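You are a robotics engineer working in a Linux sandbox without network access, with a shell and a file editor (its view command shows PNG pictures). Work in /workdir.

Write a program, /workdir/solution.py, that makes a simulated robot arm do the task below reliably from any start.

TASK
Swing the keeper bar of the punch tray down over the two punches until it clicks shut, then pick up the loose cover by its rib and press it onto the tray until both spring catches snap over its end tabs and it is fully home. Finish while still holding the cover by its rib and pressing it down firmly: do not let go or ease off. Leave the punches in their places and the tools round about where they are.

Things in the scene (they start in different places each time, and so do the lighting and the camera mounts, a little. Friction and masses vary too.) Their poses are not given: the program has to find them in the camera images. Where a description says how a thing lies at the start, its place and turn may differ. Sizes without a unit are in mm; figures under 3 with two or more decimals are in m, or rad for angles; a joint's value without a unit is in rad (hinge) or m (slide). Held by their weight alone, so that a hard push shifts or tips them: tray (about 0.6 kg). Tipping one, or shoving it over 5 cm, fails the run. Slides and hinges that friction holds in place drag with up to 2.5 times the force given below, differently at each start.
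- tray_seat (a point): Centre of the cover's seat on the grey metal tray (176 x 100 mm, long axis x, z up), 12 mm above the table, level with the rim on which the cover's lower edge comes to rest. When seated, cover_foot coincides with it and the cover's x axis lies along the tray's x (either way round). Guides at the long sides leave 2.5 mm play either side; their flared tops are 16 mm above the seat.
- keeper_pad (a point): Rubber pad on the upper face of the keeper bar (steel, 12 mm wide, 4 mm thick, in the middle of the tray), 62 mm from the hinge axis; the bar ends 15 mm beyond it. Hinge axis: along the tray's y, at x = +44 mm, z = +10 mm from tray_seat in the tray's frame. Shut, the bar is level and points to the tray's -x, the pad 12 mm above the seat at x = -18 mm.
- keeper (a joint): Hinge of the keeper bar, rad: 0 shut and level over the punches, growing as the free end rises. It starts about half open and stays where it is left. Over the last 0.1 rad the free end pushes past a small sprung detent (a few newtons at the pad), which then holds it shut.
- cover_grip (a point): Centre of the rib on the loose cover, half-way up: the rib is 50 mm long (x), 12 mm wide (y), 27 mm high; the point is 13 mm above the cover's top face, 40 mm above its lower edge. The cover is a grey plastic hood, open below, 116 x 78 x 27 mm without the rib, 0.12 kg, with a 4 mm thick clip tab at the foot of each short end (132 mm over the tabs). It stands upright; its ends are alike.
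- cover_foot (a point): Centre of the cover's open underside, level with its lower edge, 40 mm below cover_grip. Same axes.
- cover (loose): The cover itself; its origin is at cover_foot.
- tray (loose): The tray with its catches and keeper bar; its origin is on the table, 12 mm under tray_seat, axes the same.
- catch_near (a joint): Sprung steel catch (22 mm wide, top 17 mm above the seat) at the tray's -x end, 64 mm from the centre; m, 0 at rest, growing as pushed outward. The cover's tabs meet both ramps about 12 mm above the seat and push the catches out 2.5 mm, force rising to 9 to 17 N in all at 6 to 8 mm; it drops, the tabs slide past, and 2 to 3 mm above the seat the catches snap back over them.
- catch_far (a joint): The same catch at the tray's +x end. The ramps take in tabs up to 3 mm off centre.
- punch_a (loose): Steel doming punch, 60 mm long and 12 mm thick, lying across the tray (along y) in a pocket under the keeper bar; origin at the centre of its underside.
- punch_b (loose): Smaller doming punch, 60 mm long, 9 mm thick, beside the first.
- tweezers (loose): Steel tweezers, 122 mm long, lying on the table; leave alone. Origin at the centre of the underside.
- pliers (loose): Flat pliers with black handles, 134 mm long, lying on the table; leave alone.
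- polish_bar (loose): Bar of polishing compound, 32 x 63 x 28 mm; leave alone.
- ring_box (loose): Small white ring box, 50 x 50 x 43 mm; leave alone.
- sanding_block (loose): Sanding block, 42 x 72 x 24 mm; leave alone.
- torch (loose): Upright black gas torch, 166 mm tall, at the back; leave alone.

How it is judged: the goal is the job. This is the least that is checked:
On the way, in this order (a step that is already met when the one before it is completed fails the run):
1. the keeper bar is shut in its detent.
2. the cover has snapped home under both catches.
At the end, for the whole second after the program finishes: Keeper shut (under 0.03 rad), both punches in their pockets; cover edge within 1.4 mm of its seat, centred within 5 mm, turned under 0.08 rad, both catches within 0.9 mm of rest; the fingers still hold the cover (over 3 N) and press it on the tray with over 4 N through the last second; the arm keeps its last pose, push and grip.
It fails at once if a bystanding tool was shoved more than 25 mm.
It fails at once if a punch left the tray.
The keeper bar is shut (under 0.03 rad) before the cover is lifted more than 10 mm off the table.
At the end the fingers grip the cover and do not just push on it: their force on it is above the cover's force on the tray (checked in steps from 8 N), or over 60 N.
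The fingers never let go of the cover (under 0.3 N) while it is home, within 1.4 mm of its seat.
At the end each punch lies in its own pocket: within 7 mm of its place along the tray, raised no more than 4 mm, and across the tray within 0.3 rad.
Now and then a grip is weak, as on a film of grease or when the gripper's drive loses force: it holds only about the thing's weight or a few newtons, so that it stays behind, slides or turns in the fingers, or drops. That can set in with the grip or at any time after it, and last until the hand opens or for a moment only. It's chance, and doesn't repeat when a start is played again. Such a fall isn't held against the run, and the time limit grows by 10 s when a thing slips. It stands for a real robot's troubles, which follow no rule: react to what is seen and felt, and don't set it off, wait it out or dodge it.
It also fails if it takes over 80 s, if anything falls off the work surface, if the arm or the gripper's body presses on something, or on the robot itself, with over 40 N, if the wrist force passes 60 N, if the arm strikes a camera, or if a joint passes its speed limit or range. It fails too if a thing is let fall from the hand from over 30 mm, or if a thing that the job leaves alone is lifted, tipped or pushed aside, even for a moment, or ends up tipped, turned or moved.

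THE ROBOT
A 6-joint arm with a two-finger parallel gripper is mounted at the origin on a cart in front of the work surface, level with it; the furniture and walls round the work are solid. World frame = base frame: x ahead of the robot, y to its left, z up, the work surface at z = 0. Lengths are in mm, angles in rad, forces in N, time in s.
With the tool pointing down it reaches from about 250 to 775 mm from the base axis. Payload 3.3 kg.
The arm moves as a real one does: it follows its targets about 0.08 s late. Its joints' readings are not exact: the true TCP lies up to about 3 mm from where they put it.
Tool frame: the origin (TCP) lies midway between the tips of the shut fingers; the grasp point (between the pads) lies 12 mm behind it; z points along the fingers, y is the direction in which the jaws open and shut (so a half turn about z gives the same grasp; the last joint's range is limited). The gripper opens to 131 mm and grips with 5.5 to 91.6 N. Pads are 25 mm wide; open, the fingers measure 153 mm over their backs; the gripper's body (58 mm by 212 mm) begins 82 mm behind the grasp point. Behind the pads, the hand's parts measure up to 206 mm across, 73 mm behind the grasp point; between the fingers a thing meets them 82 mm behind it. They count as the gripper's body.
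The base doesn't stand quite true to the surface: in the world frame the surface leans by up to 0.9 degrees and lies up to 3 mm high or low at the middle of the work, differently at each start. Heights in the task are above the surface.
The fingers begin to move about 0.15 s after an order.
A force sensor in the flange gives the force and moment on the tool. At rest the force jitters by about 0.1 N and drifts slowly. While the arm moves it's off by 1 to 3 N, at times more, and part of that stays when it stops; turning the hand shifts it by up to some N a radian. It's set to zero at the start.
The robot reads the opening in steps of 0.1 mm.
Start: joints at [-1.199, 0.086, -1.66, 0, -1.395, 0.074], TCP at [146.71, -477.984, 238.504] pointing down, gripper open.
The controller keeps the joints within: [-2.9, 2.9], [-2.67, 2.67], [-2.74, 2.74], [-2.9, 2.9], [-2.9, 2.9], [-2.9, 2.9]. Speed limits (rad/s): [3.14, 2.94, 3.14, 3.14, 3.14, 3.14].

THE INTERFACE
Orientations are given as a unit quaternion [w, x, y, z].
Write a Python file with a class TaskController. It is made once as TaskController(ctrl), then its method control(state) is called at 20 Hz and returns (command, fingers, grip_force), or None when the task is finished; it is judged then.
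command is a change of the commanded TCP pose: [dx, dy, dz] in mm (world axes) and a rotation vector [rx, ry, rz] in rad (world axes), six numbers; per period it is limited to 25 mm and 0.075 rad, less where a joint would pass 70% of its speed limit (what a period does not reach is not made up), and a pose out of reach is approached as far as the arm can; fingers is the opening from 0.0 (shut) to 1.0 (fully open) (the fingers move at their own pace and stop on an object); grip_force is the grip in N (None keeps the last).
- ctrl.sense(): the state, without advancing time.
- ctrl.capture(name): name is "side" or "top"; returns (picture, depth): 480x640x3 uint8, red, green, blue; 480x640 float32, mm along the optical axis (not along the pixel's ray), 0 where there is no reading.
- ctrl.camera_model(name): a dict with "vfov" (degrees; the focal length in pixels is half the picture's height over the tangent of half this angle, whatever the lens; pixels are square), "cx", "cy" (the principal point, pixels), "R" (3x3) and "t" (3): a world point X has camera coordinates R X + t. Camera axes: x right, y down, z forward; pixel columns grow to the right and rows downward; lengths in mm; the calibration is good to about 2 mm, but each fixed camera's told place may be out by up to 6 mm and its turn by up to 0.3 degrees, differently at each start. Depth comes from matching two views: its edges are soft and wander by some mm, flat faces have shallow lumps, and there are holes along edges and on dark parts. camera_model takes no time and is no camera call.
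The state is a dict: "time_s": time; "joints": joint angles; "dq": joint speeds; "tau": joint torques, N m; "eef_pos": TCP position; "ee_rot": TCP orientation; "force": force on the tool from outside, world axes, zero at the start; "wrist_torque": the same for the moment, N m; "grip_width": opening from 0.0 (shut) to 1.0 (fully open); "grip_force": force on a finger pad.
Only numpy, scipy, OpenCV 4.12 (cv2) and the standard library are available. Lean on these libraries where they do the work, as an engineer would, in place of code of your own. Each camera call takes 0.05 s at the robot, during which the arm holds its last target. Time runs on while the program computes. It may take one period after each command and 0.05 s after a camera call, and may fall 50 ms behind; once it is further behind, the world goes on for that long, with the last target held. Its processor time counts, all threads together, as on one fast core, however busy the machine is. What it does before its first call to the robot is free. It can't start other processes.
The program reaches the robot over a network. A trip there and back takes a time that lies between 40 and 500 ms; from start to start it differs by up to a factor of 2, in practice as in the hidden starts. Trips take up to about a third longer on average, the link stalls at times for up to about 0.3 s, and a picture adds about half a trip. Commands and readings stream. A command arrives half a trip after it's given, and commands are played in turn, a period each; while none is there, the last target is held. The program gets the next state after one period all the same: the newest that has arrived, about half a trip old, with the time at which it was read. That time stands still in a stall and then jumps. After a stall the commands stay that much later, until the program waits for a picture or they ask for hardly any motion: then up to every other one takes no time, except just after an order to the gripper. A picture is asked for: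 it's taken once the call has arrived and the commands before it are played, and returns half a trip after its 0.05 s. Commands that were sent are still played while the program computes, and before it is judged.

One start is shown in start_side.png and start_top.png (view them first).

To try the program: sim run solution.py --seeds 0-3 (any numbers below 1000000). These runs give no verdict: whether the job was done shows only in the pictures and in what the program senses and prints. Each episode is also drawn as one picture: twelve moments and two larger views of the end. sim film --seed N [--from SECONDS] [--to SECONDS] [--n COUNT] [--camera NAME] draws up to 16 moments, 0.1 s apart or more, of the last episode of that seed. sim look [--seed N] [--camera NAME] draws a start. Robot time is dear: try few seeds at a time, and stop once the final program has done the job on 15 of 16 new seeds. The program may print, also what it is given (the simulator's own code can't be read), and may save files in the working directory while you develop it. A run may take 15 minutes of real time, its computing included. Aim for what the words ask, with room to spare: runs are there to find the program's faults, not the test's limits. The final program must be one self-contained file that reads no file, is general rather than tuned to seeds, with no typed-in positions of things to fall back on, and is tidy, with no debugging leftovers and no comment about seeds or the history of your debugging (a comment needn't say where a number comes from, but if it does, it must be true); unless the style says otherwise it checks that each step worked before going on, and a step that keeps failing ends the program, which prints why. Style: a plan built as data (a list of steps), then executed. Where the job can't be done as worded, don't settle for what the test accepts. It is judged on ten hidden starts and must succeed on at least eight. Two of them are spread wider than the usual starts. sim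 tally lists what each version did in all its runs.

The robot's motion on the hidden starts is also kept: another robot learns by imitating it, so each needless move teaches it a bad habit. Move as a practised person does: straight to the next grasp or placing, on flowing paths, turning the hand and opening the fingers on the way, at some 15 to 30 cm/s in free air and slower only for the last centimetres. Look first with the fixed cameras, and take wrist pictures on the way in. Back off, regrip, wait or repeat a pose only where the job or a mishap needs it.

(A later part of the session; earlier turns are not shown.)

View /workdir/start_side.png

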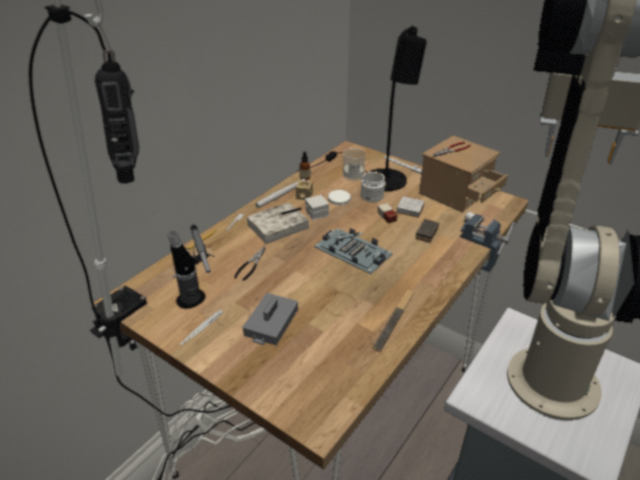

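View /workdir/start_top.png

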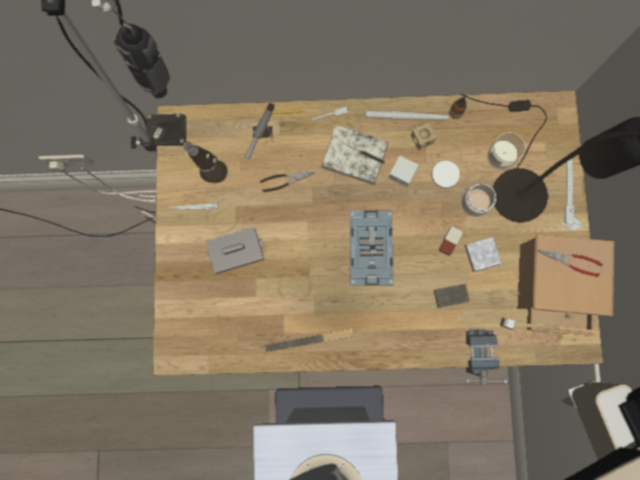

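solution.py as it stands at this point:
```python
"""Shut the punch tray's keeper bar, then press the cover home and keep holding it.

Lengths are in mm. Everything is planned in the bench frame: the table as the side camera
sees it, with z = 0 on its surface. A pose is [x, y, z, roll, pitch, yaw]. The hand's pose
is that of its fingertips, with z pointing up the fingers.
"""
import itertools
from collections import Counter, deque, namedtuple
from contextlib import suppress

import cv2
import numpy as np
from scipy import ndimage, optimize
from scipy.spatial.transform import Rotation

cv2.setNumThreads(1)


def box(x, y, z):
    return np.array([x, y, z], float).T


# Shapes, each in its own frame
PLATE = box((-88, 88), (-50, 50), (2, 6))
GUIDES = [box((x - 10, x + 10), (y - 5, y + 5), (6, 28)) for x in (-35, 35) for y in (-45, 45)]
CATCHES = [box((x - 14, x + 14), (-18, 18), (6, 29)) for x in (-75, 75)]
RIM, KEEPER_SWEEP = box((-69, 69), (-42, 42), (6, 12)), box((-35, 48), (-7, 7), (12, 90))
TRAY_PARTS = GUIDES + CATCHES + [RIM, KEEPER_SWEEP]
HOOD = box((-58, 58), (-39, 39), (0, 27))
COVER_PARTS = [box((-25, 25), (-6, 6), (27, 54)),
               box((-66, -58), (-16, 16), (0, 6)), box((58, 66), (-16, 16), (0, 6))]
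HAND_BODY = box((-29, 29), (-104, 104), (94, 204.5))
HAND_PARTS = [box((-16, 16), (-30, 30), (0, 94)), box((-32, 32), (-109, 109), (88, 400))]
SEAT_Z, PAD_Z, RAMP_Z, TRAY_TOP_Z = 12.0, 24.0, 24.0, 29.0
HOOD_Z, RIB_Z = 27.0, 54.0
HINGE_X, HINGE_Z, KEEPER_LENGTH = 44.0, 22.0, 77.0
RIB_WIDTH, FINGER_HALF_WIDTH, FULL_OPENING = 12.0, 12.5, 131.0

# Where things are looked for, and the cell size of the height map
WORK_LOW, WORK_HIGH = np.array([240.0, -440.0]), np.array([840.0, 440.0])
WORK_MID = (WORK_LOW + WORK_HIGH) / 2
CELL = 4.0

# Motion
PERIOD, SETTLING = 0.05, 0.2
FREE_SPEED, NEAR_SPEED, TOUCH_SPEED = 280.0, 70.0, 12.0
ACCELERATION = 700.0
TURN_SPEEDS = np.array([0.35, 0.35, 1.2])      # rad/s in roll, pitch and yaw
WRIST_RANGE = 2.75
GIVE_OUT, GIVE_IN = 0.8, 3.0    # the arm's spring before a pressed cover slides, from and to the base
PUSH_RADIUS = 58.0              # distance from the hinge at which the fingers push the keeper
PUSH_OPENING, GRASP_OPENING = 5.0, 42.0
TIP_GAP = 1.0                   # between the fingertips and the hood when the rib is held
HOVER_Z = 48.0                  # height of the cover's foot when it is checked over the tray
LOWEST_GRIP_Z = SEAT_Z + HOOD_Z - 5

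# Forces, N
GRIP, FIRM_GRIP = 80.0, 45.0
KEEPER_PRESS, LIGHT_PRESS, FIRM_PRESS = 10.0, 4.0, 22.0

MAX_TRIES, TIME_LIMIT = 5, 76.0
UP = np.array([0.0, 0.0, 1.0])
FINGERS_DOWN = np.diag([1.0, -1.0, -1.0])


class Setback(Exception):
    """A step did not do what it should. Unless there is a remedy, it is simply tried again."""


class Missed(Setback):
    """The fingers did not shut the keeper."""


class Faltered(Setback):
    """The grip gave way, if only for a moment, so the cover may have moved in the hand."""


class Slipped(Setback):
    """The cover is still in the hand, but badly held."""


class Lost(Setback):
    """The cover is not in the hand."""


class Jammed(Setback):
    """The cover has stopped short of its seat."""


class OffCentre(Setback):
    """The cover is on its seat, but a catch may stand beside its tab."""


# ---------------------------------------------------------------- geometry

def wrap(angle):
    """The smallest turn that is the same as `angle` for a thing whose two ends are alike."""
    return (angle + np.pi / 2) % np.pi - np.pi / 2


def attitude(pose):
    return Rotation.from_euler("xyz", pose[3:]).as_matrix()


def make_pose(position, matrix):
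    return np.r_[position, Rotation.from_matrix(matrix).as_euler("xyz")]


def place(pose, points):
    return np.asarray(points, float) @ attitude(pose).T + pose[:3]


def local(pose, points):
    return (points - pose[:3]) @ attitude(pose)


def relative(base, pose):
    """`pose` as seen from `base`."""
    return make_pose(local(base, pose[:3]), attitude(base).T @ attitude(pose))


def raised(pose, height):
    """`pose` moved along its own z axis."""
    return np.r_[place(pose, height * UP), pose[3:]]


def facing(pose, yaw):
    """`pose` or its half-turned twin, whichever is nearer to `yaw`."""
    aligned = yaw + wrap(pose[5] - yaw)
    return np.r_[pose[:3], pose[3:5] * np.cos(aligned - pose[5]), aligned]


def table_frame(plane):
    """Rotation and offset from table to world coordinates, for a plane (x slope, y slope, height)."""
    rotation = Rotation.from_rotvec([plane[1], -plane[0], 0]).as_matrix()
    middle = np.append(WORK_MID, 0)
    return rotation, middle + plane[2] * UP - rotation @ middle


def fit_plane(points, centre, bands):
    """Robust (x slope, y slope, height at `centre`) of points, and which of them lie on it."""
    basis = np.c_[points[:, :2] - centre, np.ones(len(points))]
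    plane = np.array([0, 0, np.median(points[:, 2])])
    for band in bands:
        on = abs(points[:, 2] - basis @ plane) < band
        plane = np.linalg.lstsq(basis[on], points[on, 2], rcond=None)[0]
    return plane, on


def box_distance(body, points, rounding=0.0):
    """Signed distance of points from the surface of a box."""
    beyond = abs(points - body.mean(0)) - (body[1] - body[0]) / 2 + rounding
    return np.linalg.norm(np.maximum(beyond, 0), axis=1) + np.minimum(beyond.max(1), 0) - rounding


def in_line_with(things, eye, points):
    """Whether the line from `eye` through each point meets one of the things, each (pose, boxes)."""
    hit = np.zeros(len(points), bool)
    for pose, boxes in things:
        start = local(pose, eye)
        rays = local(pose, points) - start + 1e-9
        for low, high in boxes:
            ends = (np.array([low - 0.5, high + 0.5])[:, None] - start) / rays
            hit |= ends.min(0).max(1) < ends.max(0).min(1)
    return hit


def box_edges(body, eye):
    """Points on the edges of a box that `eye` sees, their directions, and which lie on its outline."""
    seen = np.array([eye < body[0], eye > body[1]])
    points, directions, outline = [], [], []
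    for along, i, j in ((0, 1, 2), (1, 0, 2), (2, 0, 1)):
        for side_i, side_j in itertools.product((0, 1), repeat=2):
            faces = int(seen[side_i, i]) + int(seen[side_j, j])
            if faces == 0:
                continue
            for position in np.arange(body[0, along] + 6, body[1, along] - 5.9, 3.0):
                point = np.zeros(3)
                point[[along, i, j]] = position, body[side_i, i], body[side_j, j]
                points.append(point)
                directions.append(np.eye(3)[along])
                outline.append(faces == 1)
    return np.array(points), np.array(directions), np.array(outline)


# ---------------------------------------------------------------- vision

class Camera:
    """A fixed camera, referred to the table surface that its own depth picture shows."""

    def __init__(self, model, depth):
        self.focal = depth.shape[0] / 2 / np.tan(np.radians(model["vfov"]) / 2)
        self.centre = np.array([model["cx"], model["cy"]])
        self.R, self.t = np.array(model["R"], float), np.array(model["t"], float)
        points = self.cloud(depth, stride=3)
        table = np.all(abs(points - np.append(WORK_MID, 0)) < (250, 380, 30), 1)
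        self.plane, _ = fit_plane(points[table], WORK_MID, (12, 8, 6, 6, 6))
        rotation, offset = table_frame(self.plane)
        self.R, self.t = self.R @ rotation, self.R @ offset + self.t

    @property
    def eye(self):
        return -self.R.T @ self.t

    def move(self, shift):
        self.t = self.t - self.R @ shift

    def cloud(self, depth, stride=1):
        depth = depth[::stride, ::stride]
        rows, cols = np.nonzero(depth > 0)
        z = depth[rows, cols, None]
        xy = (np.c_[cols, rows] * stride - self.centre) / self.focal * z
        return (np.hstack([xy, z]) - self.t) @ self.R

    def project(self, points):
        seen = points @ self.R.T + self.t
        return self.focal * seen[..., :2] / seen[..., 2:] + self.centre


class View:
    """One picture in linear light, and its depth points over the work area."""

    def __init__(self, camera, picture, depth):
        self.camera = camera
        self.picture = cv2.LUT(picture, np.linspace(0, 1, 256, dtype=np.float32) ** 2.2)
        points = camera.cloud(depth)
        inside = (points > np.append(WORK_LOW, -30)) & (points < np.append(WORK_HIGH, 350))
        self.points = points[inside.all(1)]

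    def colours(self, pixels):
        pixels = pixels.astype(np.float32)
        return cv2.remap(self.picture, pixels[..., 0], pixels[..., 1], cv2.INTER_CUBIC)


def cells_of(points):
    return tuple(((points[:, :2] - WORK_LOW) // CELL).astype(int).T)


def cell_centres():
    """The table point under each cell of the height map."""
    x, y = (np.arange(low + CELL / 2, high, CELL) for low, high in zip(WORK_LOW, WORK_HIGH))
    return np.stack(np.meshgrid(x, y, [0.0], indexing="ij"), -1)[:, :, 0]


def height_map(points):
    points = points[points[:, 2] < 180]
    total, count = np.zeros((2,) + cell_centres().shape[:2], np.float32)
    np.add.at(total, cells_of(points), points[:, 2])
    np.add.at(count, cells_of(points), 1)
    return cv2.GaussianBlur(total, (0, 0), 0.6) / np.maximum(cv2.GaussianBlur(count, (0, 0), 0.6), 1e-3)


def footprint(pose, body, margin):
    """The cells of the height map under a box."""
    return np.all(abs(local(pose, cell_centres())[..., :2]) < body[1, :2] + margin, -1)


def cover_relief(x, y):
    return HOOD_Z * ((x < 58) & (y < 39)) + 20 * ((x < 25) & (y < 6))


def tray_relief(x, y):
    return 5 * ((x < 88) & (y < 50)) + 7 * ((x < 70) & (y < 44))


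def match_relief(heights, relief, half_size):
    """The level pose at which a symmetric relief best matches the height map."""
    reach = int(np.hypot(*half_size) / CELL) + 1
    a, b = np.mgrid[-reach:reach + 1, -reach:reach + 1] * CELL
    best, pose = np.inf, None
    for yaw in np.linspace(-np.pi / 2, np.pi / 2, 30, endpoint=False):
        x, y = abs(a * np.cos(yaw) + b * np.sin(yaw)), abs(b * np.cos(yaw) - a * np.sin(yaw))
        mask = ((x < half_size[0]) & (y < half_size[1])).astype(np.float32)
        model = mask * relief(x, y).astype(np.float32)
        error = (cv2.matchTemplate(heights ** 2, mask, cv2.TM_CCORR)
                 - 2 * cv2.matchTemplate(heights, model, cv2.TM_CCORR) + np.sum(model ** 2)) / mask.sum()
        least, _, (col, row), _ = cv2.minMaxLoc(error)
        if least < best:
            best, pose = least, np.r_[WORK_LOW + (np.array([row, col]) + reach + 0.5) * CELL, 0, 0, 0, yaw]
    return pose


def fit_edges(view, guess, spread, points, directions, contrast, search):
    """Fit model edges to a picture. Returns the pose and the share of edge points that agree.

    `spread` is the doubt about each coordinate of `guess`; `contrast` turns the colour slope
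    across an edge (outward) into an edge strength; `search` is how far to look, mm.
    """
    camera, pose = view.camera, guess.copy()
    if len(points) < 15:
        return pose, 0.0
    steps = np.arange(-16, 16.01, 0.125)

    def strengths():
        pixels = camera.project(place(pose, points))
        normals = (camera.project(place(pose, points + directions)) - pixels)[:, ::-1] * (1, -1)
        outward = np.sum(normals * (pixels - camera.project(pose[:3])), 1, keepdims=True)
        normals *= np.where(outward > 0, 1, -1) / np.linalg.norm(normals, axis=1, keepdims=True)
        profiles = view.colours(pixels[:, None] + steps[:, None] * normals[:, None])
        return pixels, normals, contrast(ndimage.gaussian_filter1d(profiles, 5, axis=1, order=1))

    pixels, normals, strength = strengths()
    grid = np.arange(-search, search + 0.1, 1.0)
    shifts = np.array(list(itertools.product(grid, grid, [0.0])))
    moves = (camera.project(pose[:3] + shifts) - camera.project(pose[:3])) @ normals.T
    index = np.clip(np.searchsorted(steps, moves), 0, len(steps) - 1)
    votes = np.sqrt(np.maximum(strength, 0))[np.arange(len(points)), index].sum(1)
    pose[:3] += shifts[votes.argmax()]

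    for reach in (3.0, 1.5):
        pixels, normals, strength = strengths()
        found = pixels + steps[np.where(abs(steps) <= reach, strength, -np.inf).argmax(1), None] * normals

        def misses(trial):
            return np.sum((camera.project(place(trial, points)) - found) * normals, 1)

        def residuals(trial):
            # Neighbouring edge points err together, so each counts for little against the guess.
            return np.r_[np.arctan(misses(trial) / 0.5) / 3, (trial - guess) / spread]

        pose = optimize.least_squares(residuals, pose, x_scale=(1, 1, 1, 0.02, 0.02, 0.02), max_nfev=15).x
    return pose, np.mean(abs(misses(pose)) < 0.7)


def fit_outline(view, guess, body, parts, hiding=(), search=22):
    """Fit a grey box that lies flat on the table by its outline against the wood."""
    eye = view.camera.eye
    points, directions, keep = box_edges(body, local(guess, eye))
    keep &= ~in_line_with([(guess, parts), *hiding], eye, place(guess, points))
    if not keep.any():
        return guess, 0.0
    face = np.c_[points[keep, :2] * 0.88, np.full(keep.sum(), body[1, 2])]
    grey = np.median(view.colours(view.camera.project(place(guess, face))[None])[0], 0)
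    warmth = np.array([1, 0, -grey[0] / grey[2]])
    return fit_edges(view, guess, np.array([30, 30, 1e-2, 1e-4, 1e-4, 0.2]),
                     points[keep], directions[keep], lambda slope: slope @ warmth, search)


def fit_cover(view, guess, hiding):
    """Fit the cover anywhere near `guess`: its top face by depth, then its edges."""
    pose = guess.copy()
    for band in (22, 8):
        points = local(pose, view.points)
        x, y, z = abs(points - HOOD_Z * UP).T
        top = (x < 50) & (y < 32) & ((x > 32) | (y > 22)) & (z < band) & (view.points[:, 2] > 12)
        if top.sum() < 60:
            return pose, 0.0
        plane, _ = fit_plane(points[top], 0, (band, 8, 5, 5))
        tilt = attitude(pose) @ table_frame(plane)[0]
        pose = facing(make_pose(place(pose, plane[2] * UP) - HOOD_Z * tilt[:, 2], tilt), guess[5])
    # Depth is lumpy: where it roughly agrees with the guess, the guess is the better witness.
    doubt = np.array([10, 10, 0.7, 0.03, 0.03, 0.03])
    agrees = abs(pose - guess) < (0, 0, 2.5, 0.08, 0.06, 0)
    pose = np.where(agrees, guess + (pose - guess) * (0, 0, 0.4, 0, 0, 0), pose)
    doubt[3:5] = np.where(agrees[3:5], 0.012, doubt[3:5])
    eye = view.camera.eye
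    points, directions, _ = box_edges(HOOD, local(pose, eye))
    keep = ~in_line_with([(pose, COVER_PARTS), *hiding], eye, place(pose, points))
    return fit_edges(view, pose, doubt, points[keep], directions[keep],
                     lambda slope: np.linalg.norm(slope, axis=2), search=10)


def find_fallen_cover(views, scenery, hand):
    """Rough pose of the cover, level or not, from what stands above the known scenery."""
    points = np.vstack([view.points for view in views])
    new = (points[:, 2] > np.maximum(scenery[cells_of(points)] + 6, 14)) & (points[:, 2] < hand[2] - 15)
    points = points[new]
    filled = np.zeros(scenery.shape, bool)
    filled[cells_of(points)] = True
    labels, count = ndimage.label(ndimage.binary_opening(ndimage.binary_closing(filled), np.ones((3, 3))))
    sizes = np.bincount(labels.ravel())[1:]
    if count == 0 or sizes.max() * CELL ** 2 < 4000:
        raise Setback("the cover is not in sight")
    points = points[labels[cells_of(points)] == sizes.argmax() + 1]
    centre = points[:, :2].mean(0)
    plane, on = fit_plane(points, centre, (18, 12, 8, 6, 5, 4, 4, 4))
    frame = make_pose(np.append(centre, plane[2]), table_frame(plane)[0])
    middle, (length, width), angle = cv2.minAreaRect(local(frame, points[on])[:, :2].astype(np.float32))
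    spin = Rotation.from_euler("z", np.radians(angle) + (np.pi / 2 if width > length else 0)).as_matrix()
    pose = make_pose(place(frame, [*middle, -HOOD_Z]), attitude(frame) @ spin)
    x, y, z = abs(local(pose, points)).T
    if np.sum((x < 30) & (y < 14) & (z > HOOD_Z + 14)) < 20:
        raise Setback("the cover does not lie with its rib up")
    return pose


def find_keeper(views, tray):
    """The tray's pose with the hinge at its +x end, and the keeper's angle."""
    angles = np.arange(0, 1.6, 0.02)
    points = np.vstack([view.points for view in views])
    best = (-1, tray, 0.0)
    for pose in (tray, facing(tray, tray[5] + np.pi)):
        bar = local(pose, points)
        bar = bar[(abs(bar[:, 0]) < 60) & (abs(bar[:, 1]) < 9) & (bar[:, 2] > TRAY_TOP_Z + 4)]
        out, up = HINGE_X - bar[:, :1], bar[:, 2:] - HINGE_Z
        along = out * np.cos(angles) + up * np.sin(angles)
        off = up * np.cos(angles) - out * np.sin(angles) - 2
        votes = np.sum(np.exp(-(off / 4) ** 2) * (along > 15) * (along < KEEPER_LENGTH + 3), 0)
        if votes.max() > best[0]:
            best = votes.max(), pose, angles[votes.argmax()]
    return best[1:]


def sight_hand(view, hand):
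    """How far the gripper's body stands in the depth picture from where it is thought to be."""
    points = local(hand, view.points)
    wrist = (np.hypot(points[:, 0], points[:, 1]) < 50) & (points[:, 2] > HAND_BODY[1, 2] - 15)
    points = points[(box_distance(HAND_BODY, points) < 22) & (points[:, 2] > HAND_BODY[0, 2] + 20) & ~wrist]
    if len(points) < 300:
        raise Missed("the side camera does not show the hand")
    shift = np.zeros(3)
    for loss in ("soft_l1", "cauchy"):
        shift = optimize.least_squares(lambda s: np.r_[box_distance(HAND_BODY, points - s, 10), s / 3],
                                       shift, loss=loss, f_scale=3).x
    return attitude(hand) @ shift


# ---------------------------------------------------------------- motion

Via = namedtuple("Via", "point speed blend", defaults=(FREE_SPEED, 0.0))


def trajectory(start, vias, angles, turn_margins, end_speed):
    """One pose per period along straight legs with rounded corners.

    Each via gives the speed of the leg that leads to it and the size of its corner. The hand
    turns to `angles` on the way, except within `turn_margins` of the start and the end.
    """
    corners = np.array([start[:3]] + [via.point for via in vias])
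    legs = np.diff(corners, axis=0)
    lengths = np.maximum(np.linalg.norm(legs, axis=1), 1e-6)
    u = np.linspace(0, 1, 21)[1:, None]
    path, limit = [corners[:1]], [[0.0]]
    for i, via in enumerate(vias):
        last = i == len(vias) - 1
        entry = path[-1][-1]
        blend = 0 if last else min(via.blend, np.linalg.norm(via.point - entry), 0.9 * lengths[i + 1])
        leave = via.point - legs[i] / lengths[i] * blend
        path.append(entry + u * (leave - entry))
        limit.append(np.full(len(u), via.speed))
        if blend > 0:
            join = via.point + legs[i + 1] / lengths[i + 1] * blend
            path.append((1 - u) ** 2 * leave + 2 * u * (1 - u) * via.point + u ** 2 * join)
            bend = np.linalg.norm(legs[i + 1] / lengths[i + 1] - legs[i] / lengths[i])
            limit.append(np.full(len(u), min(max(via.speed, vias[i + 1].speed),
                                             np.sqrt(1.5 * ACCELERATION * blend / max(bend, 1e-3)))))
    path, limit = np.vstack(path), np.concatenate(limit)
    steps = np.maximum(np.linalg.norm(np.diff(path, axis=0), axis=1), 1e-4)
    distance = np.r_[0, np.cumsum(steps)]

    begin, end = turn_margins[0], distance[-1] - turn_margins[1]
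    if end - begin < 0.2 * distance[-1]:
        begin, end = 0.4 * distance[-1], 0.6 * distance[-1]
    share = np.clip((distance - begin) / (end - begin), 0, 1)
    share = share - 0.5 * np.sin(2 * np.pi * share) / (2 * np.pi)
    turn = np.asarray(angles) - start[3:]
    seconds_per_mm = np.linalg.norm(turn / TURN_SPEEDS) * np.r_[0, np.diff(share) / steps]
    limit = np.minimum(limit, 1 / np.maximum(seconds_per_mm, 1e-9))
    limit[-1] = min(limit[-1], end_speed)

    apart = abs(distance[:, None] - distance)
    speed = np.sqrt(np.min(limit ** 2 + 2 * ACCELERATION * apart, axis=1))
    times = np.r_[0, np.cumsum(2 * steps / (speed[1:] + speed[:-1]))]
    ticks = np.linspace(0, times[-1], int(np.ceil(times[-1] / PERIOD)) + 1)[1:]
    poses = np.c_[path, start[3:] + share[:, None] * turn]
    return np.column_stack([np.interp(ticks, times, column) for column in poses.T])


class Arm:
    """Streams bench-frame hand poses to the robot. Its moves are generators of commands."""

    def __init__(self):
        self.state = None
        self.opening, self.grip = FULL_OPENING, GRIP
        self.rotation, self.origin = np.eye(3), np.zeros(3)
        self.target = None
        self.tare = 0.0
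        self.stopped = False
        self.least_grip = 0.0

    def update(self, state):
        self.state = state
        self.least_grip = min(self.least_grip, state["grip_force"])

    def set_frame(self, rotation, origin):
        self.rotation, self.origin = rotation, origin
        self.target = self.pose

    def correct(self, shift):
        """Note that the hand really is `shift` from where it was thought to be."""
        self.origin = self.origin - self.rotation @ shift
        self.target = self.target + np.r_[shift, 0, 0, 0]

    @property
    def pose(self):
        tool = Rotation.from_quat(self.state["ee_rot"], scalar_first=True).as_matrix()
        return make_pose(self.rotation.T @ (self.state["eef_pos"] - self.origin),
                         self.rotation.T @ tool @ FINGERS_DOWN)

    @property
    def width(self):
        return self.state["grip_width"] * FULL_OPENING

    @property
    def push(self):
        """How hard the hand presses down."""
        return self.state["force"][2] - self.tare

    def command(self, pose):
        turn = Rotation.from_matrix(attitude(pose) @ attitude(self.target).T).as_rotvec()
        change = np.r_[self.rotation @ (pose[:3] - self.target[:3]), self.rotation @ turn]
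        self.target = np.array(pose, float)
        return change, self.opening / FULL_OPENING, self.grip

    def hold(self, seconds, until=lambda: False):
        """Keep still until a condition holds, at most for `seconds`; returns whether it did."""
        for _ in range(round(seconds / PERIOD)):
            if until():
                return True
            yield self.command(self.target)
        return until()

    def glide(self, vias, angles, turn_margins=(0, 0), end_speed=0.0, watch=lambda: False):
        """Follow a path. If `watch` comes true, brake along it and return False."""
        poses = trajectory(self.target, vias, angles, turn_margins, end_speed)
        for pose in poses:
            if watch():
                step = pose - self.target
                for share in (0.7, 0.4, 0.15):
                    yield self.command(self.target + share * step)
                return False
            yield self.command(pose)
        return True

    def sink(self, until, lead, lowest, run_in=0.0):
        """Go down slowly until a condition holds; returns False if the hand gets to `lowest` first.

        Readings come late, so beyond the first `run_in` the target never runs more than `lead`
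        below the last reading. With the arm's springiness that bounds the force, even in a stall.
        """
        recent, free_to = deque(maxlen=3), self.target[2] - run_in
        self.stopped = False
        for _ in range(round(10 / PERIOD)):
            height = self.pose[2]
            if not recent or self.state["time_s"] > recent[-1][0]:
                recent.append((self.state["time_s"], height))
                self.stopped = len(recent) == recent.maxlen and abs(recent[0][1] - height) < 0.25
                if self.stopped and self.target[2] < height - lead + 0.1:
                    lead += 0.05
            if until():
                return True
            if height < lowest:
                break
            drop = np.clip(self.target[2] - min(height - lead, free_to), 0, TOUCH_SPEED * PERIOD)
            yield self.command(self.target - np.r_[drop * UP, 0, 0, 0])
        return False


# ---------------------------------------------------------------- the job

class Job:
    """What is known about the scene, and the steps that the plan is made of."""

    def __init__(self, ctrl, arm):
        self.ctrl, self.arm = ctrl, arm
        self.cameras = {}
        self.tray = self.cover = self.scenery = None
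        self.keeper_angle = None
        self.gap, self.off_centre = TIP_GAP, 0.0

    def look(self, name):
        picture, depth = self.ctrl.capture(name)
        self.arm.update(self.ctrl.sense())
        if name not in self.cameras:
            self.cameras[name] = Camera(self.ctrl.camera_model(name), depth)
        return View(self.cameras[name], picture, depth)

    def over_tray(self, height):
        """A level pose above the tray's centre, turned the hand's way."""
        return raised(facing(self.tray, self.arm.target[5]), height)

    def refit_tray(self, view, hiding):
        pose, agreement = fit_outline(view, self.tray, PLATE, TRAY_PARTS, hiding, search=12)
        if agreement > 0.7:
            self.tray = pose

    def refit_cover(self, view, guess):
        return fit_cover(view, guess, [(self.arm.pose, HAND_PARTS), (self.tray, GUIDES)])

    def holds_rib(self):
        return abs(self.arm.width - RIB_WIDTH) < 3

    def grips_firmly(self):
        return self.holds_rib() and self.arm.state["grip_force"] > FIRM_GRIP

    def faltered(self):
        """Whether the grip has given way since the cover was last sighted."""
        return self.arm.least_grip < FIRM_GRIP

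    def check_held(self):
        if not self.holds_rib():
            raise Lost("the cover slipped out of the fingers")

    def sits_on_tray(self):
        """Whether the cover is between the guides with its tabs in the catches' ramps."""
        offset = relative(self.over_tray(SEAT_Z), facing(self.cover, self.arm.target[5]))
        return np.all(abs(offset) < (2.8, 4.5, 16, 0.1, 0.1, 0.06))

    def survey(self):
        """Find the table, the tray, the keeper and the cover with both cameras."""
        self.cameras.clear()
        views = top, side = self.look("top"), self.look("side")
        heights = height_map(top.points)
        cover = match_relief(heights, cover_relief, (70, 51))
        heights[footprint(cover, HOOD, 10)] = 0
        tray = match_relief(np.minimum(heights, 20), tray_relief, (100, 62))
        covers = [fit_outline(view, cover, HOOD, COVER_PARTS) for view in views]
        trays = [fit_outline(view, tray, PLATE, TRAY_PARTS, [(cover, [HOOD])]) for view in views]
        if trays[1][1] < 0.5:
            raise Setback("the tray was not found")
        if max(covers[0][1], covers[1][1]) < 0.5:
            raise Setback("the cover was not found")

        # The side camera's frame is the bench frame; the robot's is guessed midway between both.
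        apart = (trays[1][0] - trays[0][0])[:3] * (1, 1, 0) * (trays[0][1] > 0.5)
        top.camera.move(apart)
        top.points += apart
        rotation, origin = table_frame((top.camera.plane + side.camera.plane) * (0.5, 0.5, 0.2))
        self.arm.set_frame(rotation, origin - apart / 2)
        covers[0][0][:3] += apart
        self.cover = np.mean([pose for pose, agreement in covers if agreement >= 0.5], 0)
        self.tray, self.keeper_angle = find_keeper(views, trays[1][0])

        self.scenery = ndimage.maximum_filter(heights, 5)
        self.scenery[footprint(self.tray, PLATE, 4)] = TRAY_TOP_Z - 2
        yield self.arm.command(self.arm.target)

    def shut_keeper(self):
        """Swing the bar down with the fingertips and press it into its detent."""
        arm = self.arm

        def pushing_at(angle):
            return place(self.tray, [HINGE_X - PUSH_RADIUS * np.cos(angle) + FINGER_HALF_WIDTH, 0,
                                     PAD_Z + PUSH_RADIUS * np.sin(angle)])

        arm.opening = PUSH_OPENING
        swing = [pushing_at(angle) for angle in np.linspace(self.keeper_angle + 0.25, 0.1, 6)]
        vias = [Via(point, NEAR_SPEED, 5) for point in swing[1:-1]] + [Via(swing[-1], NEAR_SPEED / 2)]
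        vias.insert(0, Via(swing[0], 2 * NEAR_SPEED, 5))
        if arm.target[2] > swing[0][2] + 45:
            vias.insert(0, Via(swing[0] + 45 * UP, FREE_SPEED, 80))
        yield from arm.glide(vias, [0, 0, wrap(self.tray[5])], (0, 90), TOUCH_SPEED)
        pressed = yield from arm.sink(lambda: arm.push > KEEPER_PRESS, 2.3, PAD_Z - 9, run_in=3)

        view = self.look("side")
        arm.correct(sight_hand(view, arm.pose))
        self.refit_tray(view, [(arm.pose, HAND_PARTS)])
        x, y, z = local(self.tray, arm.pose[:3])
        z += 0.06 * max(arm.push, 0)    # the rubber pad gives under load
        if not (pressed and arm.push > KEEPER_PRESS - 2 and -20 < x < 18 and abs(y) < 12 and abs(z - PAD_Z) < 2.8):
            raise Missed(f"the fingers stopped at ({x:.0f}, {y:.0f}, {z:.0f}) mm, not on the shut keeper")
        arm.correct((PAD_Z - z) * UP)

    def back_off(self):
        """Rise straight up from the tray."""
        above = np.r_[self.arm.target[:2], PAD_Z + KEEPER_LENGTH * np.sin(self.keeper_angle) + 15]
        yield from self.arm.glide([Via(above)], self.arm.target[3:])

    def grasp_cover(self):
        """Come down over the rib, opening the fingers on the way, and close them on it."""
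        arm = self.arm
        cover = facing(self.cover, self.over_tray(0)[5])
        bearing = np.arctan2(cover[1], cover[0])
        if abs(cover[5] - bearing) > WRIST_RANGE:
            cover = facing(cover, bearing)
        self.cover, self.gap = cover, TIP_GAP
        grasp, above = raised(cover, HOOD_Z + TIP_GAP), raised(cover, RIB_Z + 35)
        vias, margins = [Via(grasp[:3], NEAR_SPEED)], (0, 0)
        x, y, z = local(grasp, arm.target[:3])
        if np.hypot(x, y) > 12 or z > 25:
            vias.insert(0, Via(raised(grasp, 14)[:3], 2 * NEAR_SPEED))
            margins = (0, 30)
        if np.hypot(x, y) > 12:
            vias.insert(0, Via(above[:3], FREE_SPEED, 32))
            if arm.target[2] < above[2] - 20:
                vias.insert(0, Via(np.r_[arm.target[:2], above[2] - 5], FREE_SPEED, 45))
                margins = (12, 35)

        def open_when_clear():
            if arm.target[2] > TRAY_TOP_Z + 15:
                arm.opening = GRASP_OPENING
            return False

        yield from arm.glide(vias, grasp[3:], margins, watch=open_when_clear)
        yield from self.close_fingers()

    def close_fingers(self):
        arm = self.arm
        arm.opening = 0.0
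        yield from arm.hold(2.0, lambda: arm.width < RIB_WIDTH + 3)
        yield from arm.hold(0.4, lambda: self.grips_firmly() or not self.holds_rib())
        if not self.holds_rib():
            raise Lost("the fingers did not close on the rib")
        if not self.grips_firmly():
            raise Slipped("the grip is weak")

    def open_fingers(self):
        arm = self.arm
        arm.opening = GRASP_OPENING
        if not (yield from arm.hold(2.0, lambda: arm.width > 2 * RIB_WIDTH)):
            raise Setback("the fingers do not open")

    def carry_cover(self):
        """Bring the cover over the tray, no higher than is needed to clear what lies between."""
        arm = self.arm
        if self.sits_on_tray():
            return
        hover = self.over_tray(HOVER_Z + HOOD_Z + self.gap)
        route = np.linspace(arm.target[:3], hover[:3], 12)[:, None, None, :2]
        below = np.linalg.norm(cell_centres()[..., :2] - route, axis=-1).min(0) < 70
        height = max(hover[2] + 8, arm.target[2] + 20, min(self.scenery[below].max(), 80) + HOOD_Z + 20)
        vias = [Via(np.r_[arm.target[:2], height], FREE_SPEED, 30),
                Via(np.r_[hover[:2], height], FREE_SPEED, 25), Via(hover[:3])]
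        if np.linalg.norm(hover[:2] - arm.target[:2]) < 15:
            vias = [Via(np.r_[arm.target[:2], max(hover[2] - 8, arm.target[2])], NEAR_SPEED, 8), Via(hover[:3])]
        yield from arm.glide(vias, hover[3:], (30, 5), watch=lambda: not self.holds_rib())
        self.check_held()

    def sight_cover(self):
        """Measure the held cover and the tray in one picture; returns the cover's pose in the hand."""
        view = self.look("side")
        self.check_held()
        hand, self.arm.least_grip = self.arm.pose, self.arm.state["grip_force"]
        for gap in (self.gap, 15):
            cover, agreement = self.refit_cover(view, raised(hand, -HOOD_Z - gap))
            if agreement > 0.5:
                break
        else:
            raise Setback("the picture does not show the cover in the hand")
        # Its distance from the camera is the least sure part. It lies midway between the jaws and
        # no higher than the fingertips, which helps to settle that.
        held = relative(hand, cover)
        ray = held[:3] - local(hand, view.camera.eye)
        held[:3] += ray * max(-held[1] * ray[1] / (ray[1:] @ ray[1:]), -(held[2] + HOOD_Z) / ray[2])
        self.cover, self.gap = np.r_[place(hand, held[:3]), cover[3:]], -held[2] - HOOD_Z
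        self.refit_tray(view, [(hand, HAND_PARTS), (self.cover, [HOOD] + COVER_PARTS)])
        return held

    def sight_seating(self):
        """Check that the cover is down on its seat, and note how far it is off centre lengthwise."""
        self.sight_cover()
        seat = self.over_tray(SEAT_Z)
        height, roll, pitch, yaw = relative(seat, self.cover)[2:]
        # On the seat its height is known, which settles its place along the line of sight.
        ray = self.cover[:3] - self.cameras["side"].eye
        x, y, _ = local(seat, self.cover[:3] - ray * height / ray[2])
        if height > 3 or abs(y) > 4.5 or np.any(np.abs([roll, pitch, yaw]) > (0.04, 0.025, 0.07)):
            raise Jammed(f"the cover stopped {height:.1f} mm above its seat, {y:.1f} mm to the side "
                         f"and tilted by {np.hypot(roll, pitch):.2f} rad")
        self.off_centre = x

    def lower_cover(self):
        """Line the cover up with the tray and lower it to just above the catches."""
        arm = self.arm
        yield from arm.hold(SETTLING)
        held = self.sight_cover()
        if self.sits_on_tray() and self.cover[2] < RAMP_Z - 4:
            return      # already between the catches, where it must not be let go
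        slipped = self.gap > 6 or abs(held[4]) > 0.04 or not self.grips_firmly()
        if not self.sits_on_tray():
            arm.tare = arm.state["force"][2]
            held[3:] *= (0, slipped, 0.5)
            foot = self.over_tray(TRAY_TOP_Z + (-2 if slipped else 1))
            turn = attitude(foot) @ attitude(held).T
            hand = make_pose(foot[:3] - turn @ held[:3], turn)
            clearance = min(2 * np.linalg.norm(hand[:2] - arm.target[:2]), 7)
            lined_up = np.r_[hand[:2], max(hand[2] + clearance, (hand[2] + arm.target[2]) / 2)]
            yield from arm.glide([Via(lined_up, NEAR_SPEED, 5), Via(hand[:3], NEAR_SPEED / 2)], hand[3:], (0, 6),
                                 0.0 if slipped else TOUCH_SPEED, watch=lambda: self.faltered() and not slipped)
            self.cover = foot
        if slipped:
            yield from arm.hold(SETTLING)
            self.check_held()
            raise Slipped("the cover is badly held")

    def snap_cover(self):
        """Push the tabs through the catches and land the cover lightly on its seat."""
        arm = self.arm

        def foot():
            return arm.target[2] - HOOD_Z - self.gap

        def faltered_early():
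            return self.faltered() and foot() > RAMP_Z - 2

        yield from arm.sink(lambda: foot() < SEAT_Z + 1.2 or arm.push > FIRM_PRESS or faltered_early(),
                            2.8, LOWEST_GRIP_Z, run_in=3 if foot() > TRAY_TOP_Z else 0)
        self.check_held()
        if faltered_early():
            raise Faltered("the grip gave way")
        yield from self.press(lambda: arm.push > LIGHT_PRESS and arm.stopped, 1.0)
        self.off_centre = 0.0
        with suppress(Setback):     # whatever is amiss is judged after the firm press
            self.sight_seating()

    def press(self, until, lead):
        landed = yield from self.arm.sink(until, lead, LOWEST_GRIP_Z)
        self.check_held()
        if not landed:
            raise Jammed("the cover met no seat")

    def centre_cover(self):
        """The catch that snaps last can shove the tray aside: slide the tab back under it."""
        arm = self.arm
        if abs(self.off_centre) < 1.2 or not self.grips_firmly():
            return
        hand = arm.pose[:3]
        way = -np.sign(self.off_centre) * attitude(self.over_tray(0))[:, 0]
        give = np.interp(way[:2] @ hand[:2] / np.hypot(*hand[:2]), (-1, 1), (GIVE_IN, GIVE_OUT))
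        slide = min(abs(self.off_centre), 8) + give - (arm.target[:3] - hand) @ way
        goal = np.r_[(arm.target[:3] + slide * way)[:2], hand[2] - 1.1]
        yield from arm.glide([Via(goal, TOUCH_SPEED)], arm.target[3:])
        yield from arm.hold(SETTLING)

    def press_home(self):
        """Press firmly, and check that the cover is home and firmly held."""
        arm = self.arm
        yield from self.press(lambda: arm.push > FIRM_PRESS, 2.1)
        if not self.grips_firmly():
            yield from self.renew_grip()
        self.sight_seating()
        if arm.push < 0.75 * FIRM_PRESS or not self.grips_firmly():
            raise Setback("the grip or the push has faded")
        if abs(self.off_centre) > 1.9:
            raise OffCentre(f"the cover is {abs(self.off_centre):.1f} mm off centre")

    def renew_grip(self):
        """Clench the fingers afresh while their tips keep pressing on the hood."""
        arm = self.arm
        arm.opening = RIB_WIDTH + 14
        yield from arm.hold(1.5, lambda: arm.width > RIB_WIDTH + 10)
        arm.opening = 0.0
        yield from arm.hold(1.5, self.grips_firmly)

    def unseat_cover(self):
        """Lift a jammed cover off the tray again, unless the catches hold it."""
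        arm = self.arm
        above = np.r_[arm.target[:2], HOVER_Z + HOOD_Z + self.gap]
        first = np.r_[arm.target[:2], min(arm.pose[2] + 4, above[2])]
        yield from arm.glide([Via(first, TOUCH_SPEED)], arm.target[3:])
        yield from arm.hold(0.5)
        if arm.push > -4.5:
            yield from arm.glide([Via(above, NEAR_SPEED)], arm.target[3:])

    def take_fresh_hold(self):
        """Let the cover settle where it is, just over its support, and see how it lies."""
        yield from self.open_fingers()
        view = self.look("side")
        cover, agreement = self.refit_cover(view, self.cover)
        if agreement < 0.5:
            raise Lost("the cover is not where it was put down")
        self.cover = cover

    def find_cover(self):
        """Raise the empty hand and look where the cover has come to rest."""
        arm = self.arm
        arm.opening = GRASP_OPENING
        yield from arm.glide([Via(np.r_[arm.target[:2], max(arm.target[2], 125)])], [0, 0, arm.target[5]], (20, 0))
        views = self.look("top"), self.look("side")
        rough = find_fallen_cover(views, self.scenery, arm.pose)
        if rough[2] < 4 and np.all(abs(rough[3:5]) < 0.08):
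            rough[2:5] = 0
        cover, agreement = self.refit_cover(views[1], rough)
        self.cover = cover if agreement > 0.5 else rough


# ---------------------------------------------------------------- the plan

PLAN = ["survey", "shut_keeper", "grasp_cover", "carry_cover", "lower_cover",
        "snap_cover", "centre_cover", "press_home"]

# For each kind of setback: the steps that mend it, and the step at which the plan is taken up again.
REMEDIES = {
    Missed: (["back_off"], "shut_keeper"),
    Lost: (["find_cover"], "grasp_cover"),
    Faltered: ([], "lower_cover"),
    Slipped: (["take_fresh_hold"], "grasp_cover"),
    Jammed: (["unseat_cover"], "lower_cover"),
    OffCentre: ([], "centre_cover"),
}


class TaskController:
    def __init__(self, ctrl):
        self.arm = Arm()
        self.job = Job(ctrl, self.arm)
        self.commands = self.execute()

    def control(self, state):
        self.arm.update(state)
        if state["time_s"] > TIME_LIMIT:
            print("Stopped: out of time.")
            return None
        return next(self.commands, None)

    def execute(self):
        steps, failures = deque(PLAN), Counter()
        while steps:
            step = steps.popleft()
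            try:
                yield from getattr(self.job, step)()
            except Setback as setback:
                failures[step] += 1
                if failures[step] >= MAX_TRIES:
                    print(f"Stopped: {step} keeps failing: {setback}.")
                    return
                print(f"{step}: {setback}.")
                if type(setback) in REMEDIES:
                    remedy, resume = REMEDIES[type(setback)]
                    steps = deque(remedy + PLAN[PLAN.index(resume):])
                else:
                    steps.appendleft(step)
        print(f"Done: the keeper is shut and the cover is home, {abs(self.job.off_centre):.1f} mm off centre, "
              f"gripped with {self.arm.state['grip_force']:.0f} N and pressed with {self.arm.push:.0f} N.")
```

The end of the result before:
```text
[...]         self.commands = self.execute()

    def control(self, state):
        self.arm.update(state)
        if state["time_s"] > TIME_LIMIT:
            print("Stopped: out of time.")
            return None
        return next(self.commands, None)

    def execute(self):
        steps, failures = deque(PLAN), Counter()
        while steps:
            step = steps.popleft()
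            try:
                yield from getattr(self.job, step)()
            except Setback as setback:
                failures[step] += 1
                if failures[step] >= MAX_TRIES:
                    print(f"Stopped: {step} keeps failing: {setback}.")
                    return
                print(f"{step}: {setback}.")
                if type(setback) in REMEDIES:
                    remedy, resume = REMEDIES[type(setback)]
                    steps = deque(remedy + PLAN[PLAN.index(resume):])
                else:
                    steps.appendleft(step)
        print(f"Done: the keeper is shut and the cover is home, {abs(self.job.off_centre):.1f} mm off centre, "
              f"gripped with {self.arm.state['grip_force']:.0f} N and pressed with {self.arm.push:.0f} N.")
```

```bash
cd /workdir; python3 - <<'E'
s=open('solution.py').read()
a='''        if not (pressed and arm.push > KEEPER_PRESS - 2 and -20 < x < 18 and abs(y) < 12 and abs(z - PAD_Z) < 2.8):
'''
b='''        on_bar = -20 < x < 18 and abs(y) < 12 and abs(z - PAD_Z) < 2.8
        if not (pressed and on_bar and arm.push > KEEPER_PRESS - 2):
'''
assert a in s; open('solution.py','w').write(s.replace(a,b))
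E
sim run solution.py --seeds 100-103; sim run solution.py --seeds 104-107
```

```text
seed 100: ran (14.57 s, 0.46 s of it while the program computed)
  peaks (forces smoothed over 0.04 s; joint_speed as a share of its limit): {'wrist_N': 23.53, 'joint_speed': 0.42}
  printed:
    Done: the keeper is shut and the cover is home, 1.0 mm off centre, gripped with 80 N and pressed with 24 N.
seed 101: ran (16.01 s, 0.51 s of it while the program computed)
  peaks (forces smoothed over 0.04 s; joint_speed as a share of its limit): {'wrist_N': 27.23, 'joint_speed': 0.19}
  printed:
    Done: the keeper is shut and the cover is home, 1.0 mm off centre, gripped with 80 N and pressed with 28 N.
seed 102: ran (15.98 s, 0.5 s of it while the program computed)
  peaks (forces smoothed over 0.04 s; joint_speed as a share of its limit): {'wrist_N': 23.82, 'joint_speed': 0.5}
  printed:
    Done: the keeper is shut and the cover is home, 0.1 mm off centre, gripped with 80 N and pressed with 24 N.
seed 103: ran (15.01 s, 0.42 s of it while the program computed)
  peaks (forces smoothed over 0.04 s; joint_speed as a share of its limit): {'wrist_N': 25.68, 'joint_speed': 0.34}
  printed:
    Done: the keeper is shut and the cover is home, 0.9 mm off centre, gripped with 80 N and pressed with 27 N.
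seed 100 drawn, picture: /workdir/pics/film_39_100.png
seed 101 drawn, picture: /workdir/pics/film_39_101.png
seed 102 drawn, picture: /workdir/pics/film_39_102.png
seed 103 drawn, picture: /workdir/pics/film_39_103.png
4 run
seed 104: ran (14.91 s, 0.5 s of it while the program computed)
  peaks (forces smoothed over 0.04 s; joint_speed as a share of its limit): {'wrist_N': 24.08, 'joint_speed': 0.21}
  printed:
    Done: the keeper is shut and the cover is home, 0.6 mm off centre, gripped with 80 N and pressed with 24 N.
seed 105: ran (19.52 s, 0.57 s of it while the program computed)
  peaks (forces smoothed over 0.04 s; joint_speed as a share of its limit): {'wrist_N': 21.87, 'joint_speed': 0.22}
  printed:
    carry_cover: the cover slipped out of the fingers.
    Done: the keeper is shut and the cover is home, 1.2 mm off centre, gripped with 80 N and pressed with 22 N.
seed 106: ran (15.21 s, 0.47 s of it while the program computed)
  peaks (forces smoothed over 0.04 s; joint_speed as a share of its limit): {'wrist_N': 24.66, 'joint_speed': 0.48}
  printed:
    Done: the keeper is shut and the cover is home, 0.6 mm off centre, gripped with 80 N and pressed with 24 N.
seed 107: ran (13.21 s, 0.2 s of it while the program computed)
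  peaks (forces smoothed over 0.04 s; joint_speed as a share of its limit): {'wrist_N': 25.7, 'joint_speed': 0.2}
  printed:
    Done: the keeper is shut and the cover is home, 0.9 mm off centre, gripped with 80 N and pressed with 27 N.
seed 104 drawn, picture: /workdir/pics/film_43_104.png
seed 105 drawn, picture: /workdir/pics/film_43_105.png
seed 106 drawn, picture: /workdir/pics/film_43_106.png
seed 107 drawn, picture: /workdir/pics/film_43_107.png
4 run
```

```bash
cd /workdir; sim run solution.py --seeds 108-111; sim run solution.py --seeds 112-115
```

View /workdir/pics/film_43_105.png

```text
seed 108: ran (15.37 s, 0.48 s of it while the program computed)
  peaks (forces smoothed over 0.04 s; joint_speed as a share of its limit): {'wrist_N': 23.88, 'joint_speed': 0.53}
  printed:
    Done: the keeper is shut and the cover is home, 0.2 mm off centre, gripped with 80 N and pressed with 24 N.
seed 109: ran (16.5 s, 0.47 s of it while the program computed)
  peaks (forces smoothed over 0.04 s; joint_speed as a share of its limit): {'wrist_N': 26.48, 'joint_speed': 0.29}
  printed:
    Done: the keeper is shut and the cover is home, 1.1 mm off centre, gripped with 80 N and pressed with 28 N.
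seed 110: ran (22.42 s, 0.68 s of it while the program computed)
  peaks (forces smoothed over 0.04 s; joint_speed as a share of its limit): {'wrist_N': 24.96, 'joint_speed': 0.55}
  printed:
    press_home: the cover stopped -0.3 mm above its seat, -5.3 mm to the side and tilted by 0.01 rad.
    Done: the keeper is shut and the cover is home, 1.4 mm off centre, gripped with 83 N and pressed with 30 N.
seed 111: ran (15.92 s, 0.41 s of it while the program computed)
  peaks (forces smoothed over 0.04 s; joint_speed as a share of its limit): {'wrist_N': 27.43, 'joint_speed': 0.48}
  printed:
    Done: the keeper is shut and the cover is home, 1.0 mm off centre, gripped with 80 N and pressed with 28 N.
seed 108 drawn, picture: /workdir/pics/film_47_108.png
seed 109 drawn, picture: /workdir/pics/film_47_109.png
seed 110 drawn, picture: /workdir/pics/film_47_110.png
seed 111 drawn, picture: /workdir/pics/film_47_111.png
4 run
seed 112: ran (15.63 s, 0.51 s of it while the program computed)
  peaks (forces smoothed over 0.04 s; joint_speed as a share of its limit): {'wrist_N': 21.85, 'joint_speed': 0.49}
  printed:
    Done: the keeper is shut and the cover is home, 0.0 mm off centre, gripped with 80 N and pressed with 22 N.
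seed 113: ran (14.88 s, 0.53 s of it while the program computed)
  peaks (forces smoothed over 0.04 s; joint_speed as a share of its limit): {'wrist_N': 27.82, 'joint_speed': 0.24}
  printed:
    Done: the keeper is shut and the cover is home, 0.2 mm off centre, gripped with 80 N and pressed with 28 N.
seed 114: ran (15.27 s, 0.5 s of it while the program computed)
  peaks (forces smoothed over 0.04 s; joint_speed as a share of its limit): {'wrist_N': 27.82, 'joint_speed': 0.31}
  printed:
    Done: the keeper is shut and the cover is home, 0.0 mm off centre, gripped with 80 N and pressed with 29 N.
seed 115: ran (16.12 s, 0.5 s of it while the program computed)
  peaks (forces smoothed over 0.04 s; joint_speed as a share of its limit): {'wrist_N': 27.36, 'joint_speed': 0.4}
  printed:
    Done: the keeper is shut and the cover is home, 0.7 mm off centre, gripped with 80 N and pressed with 28 N.
seed 112 drawn, picture: /workdir/pics/film_51_112.png
seed 113 drawn, picture: /workdir/pics/film_51_113.png
seed 114 drawn, picture: /workdir/pics/film_51_114.png
seed 115 drawn, picture: /workdir/pics/film_51_115.png
4 run
```

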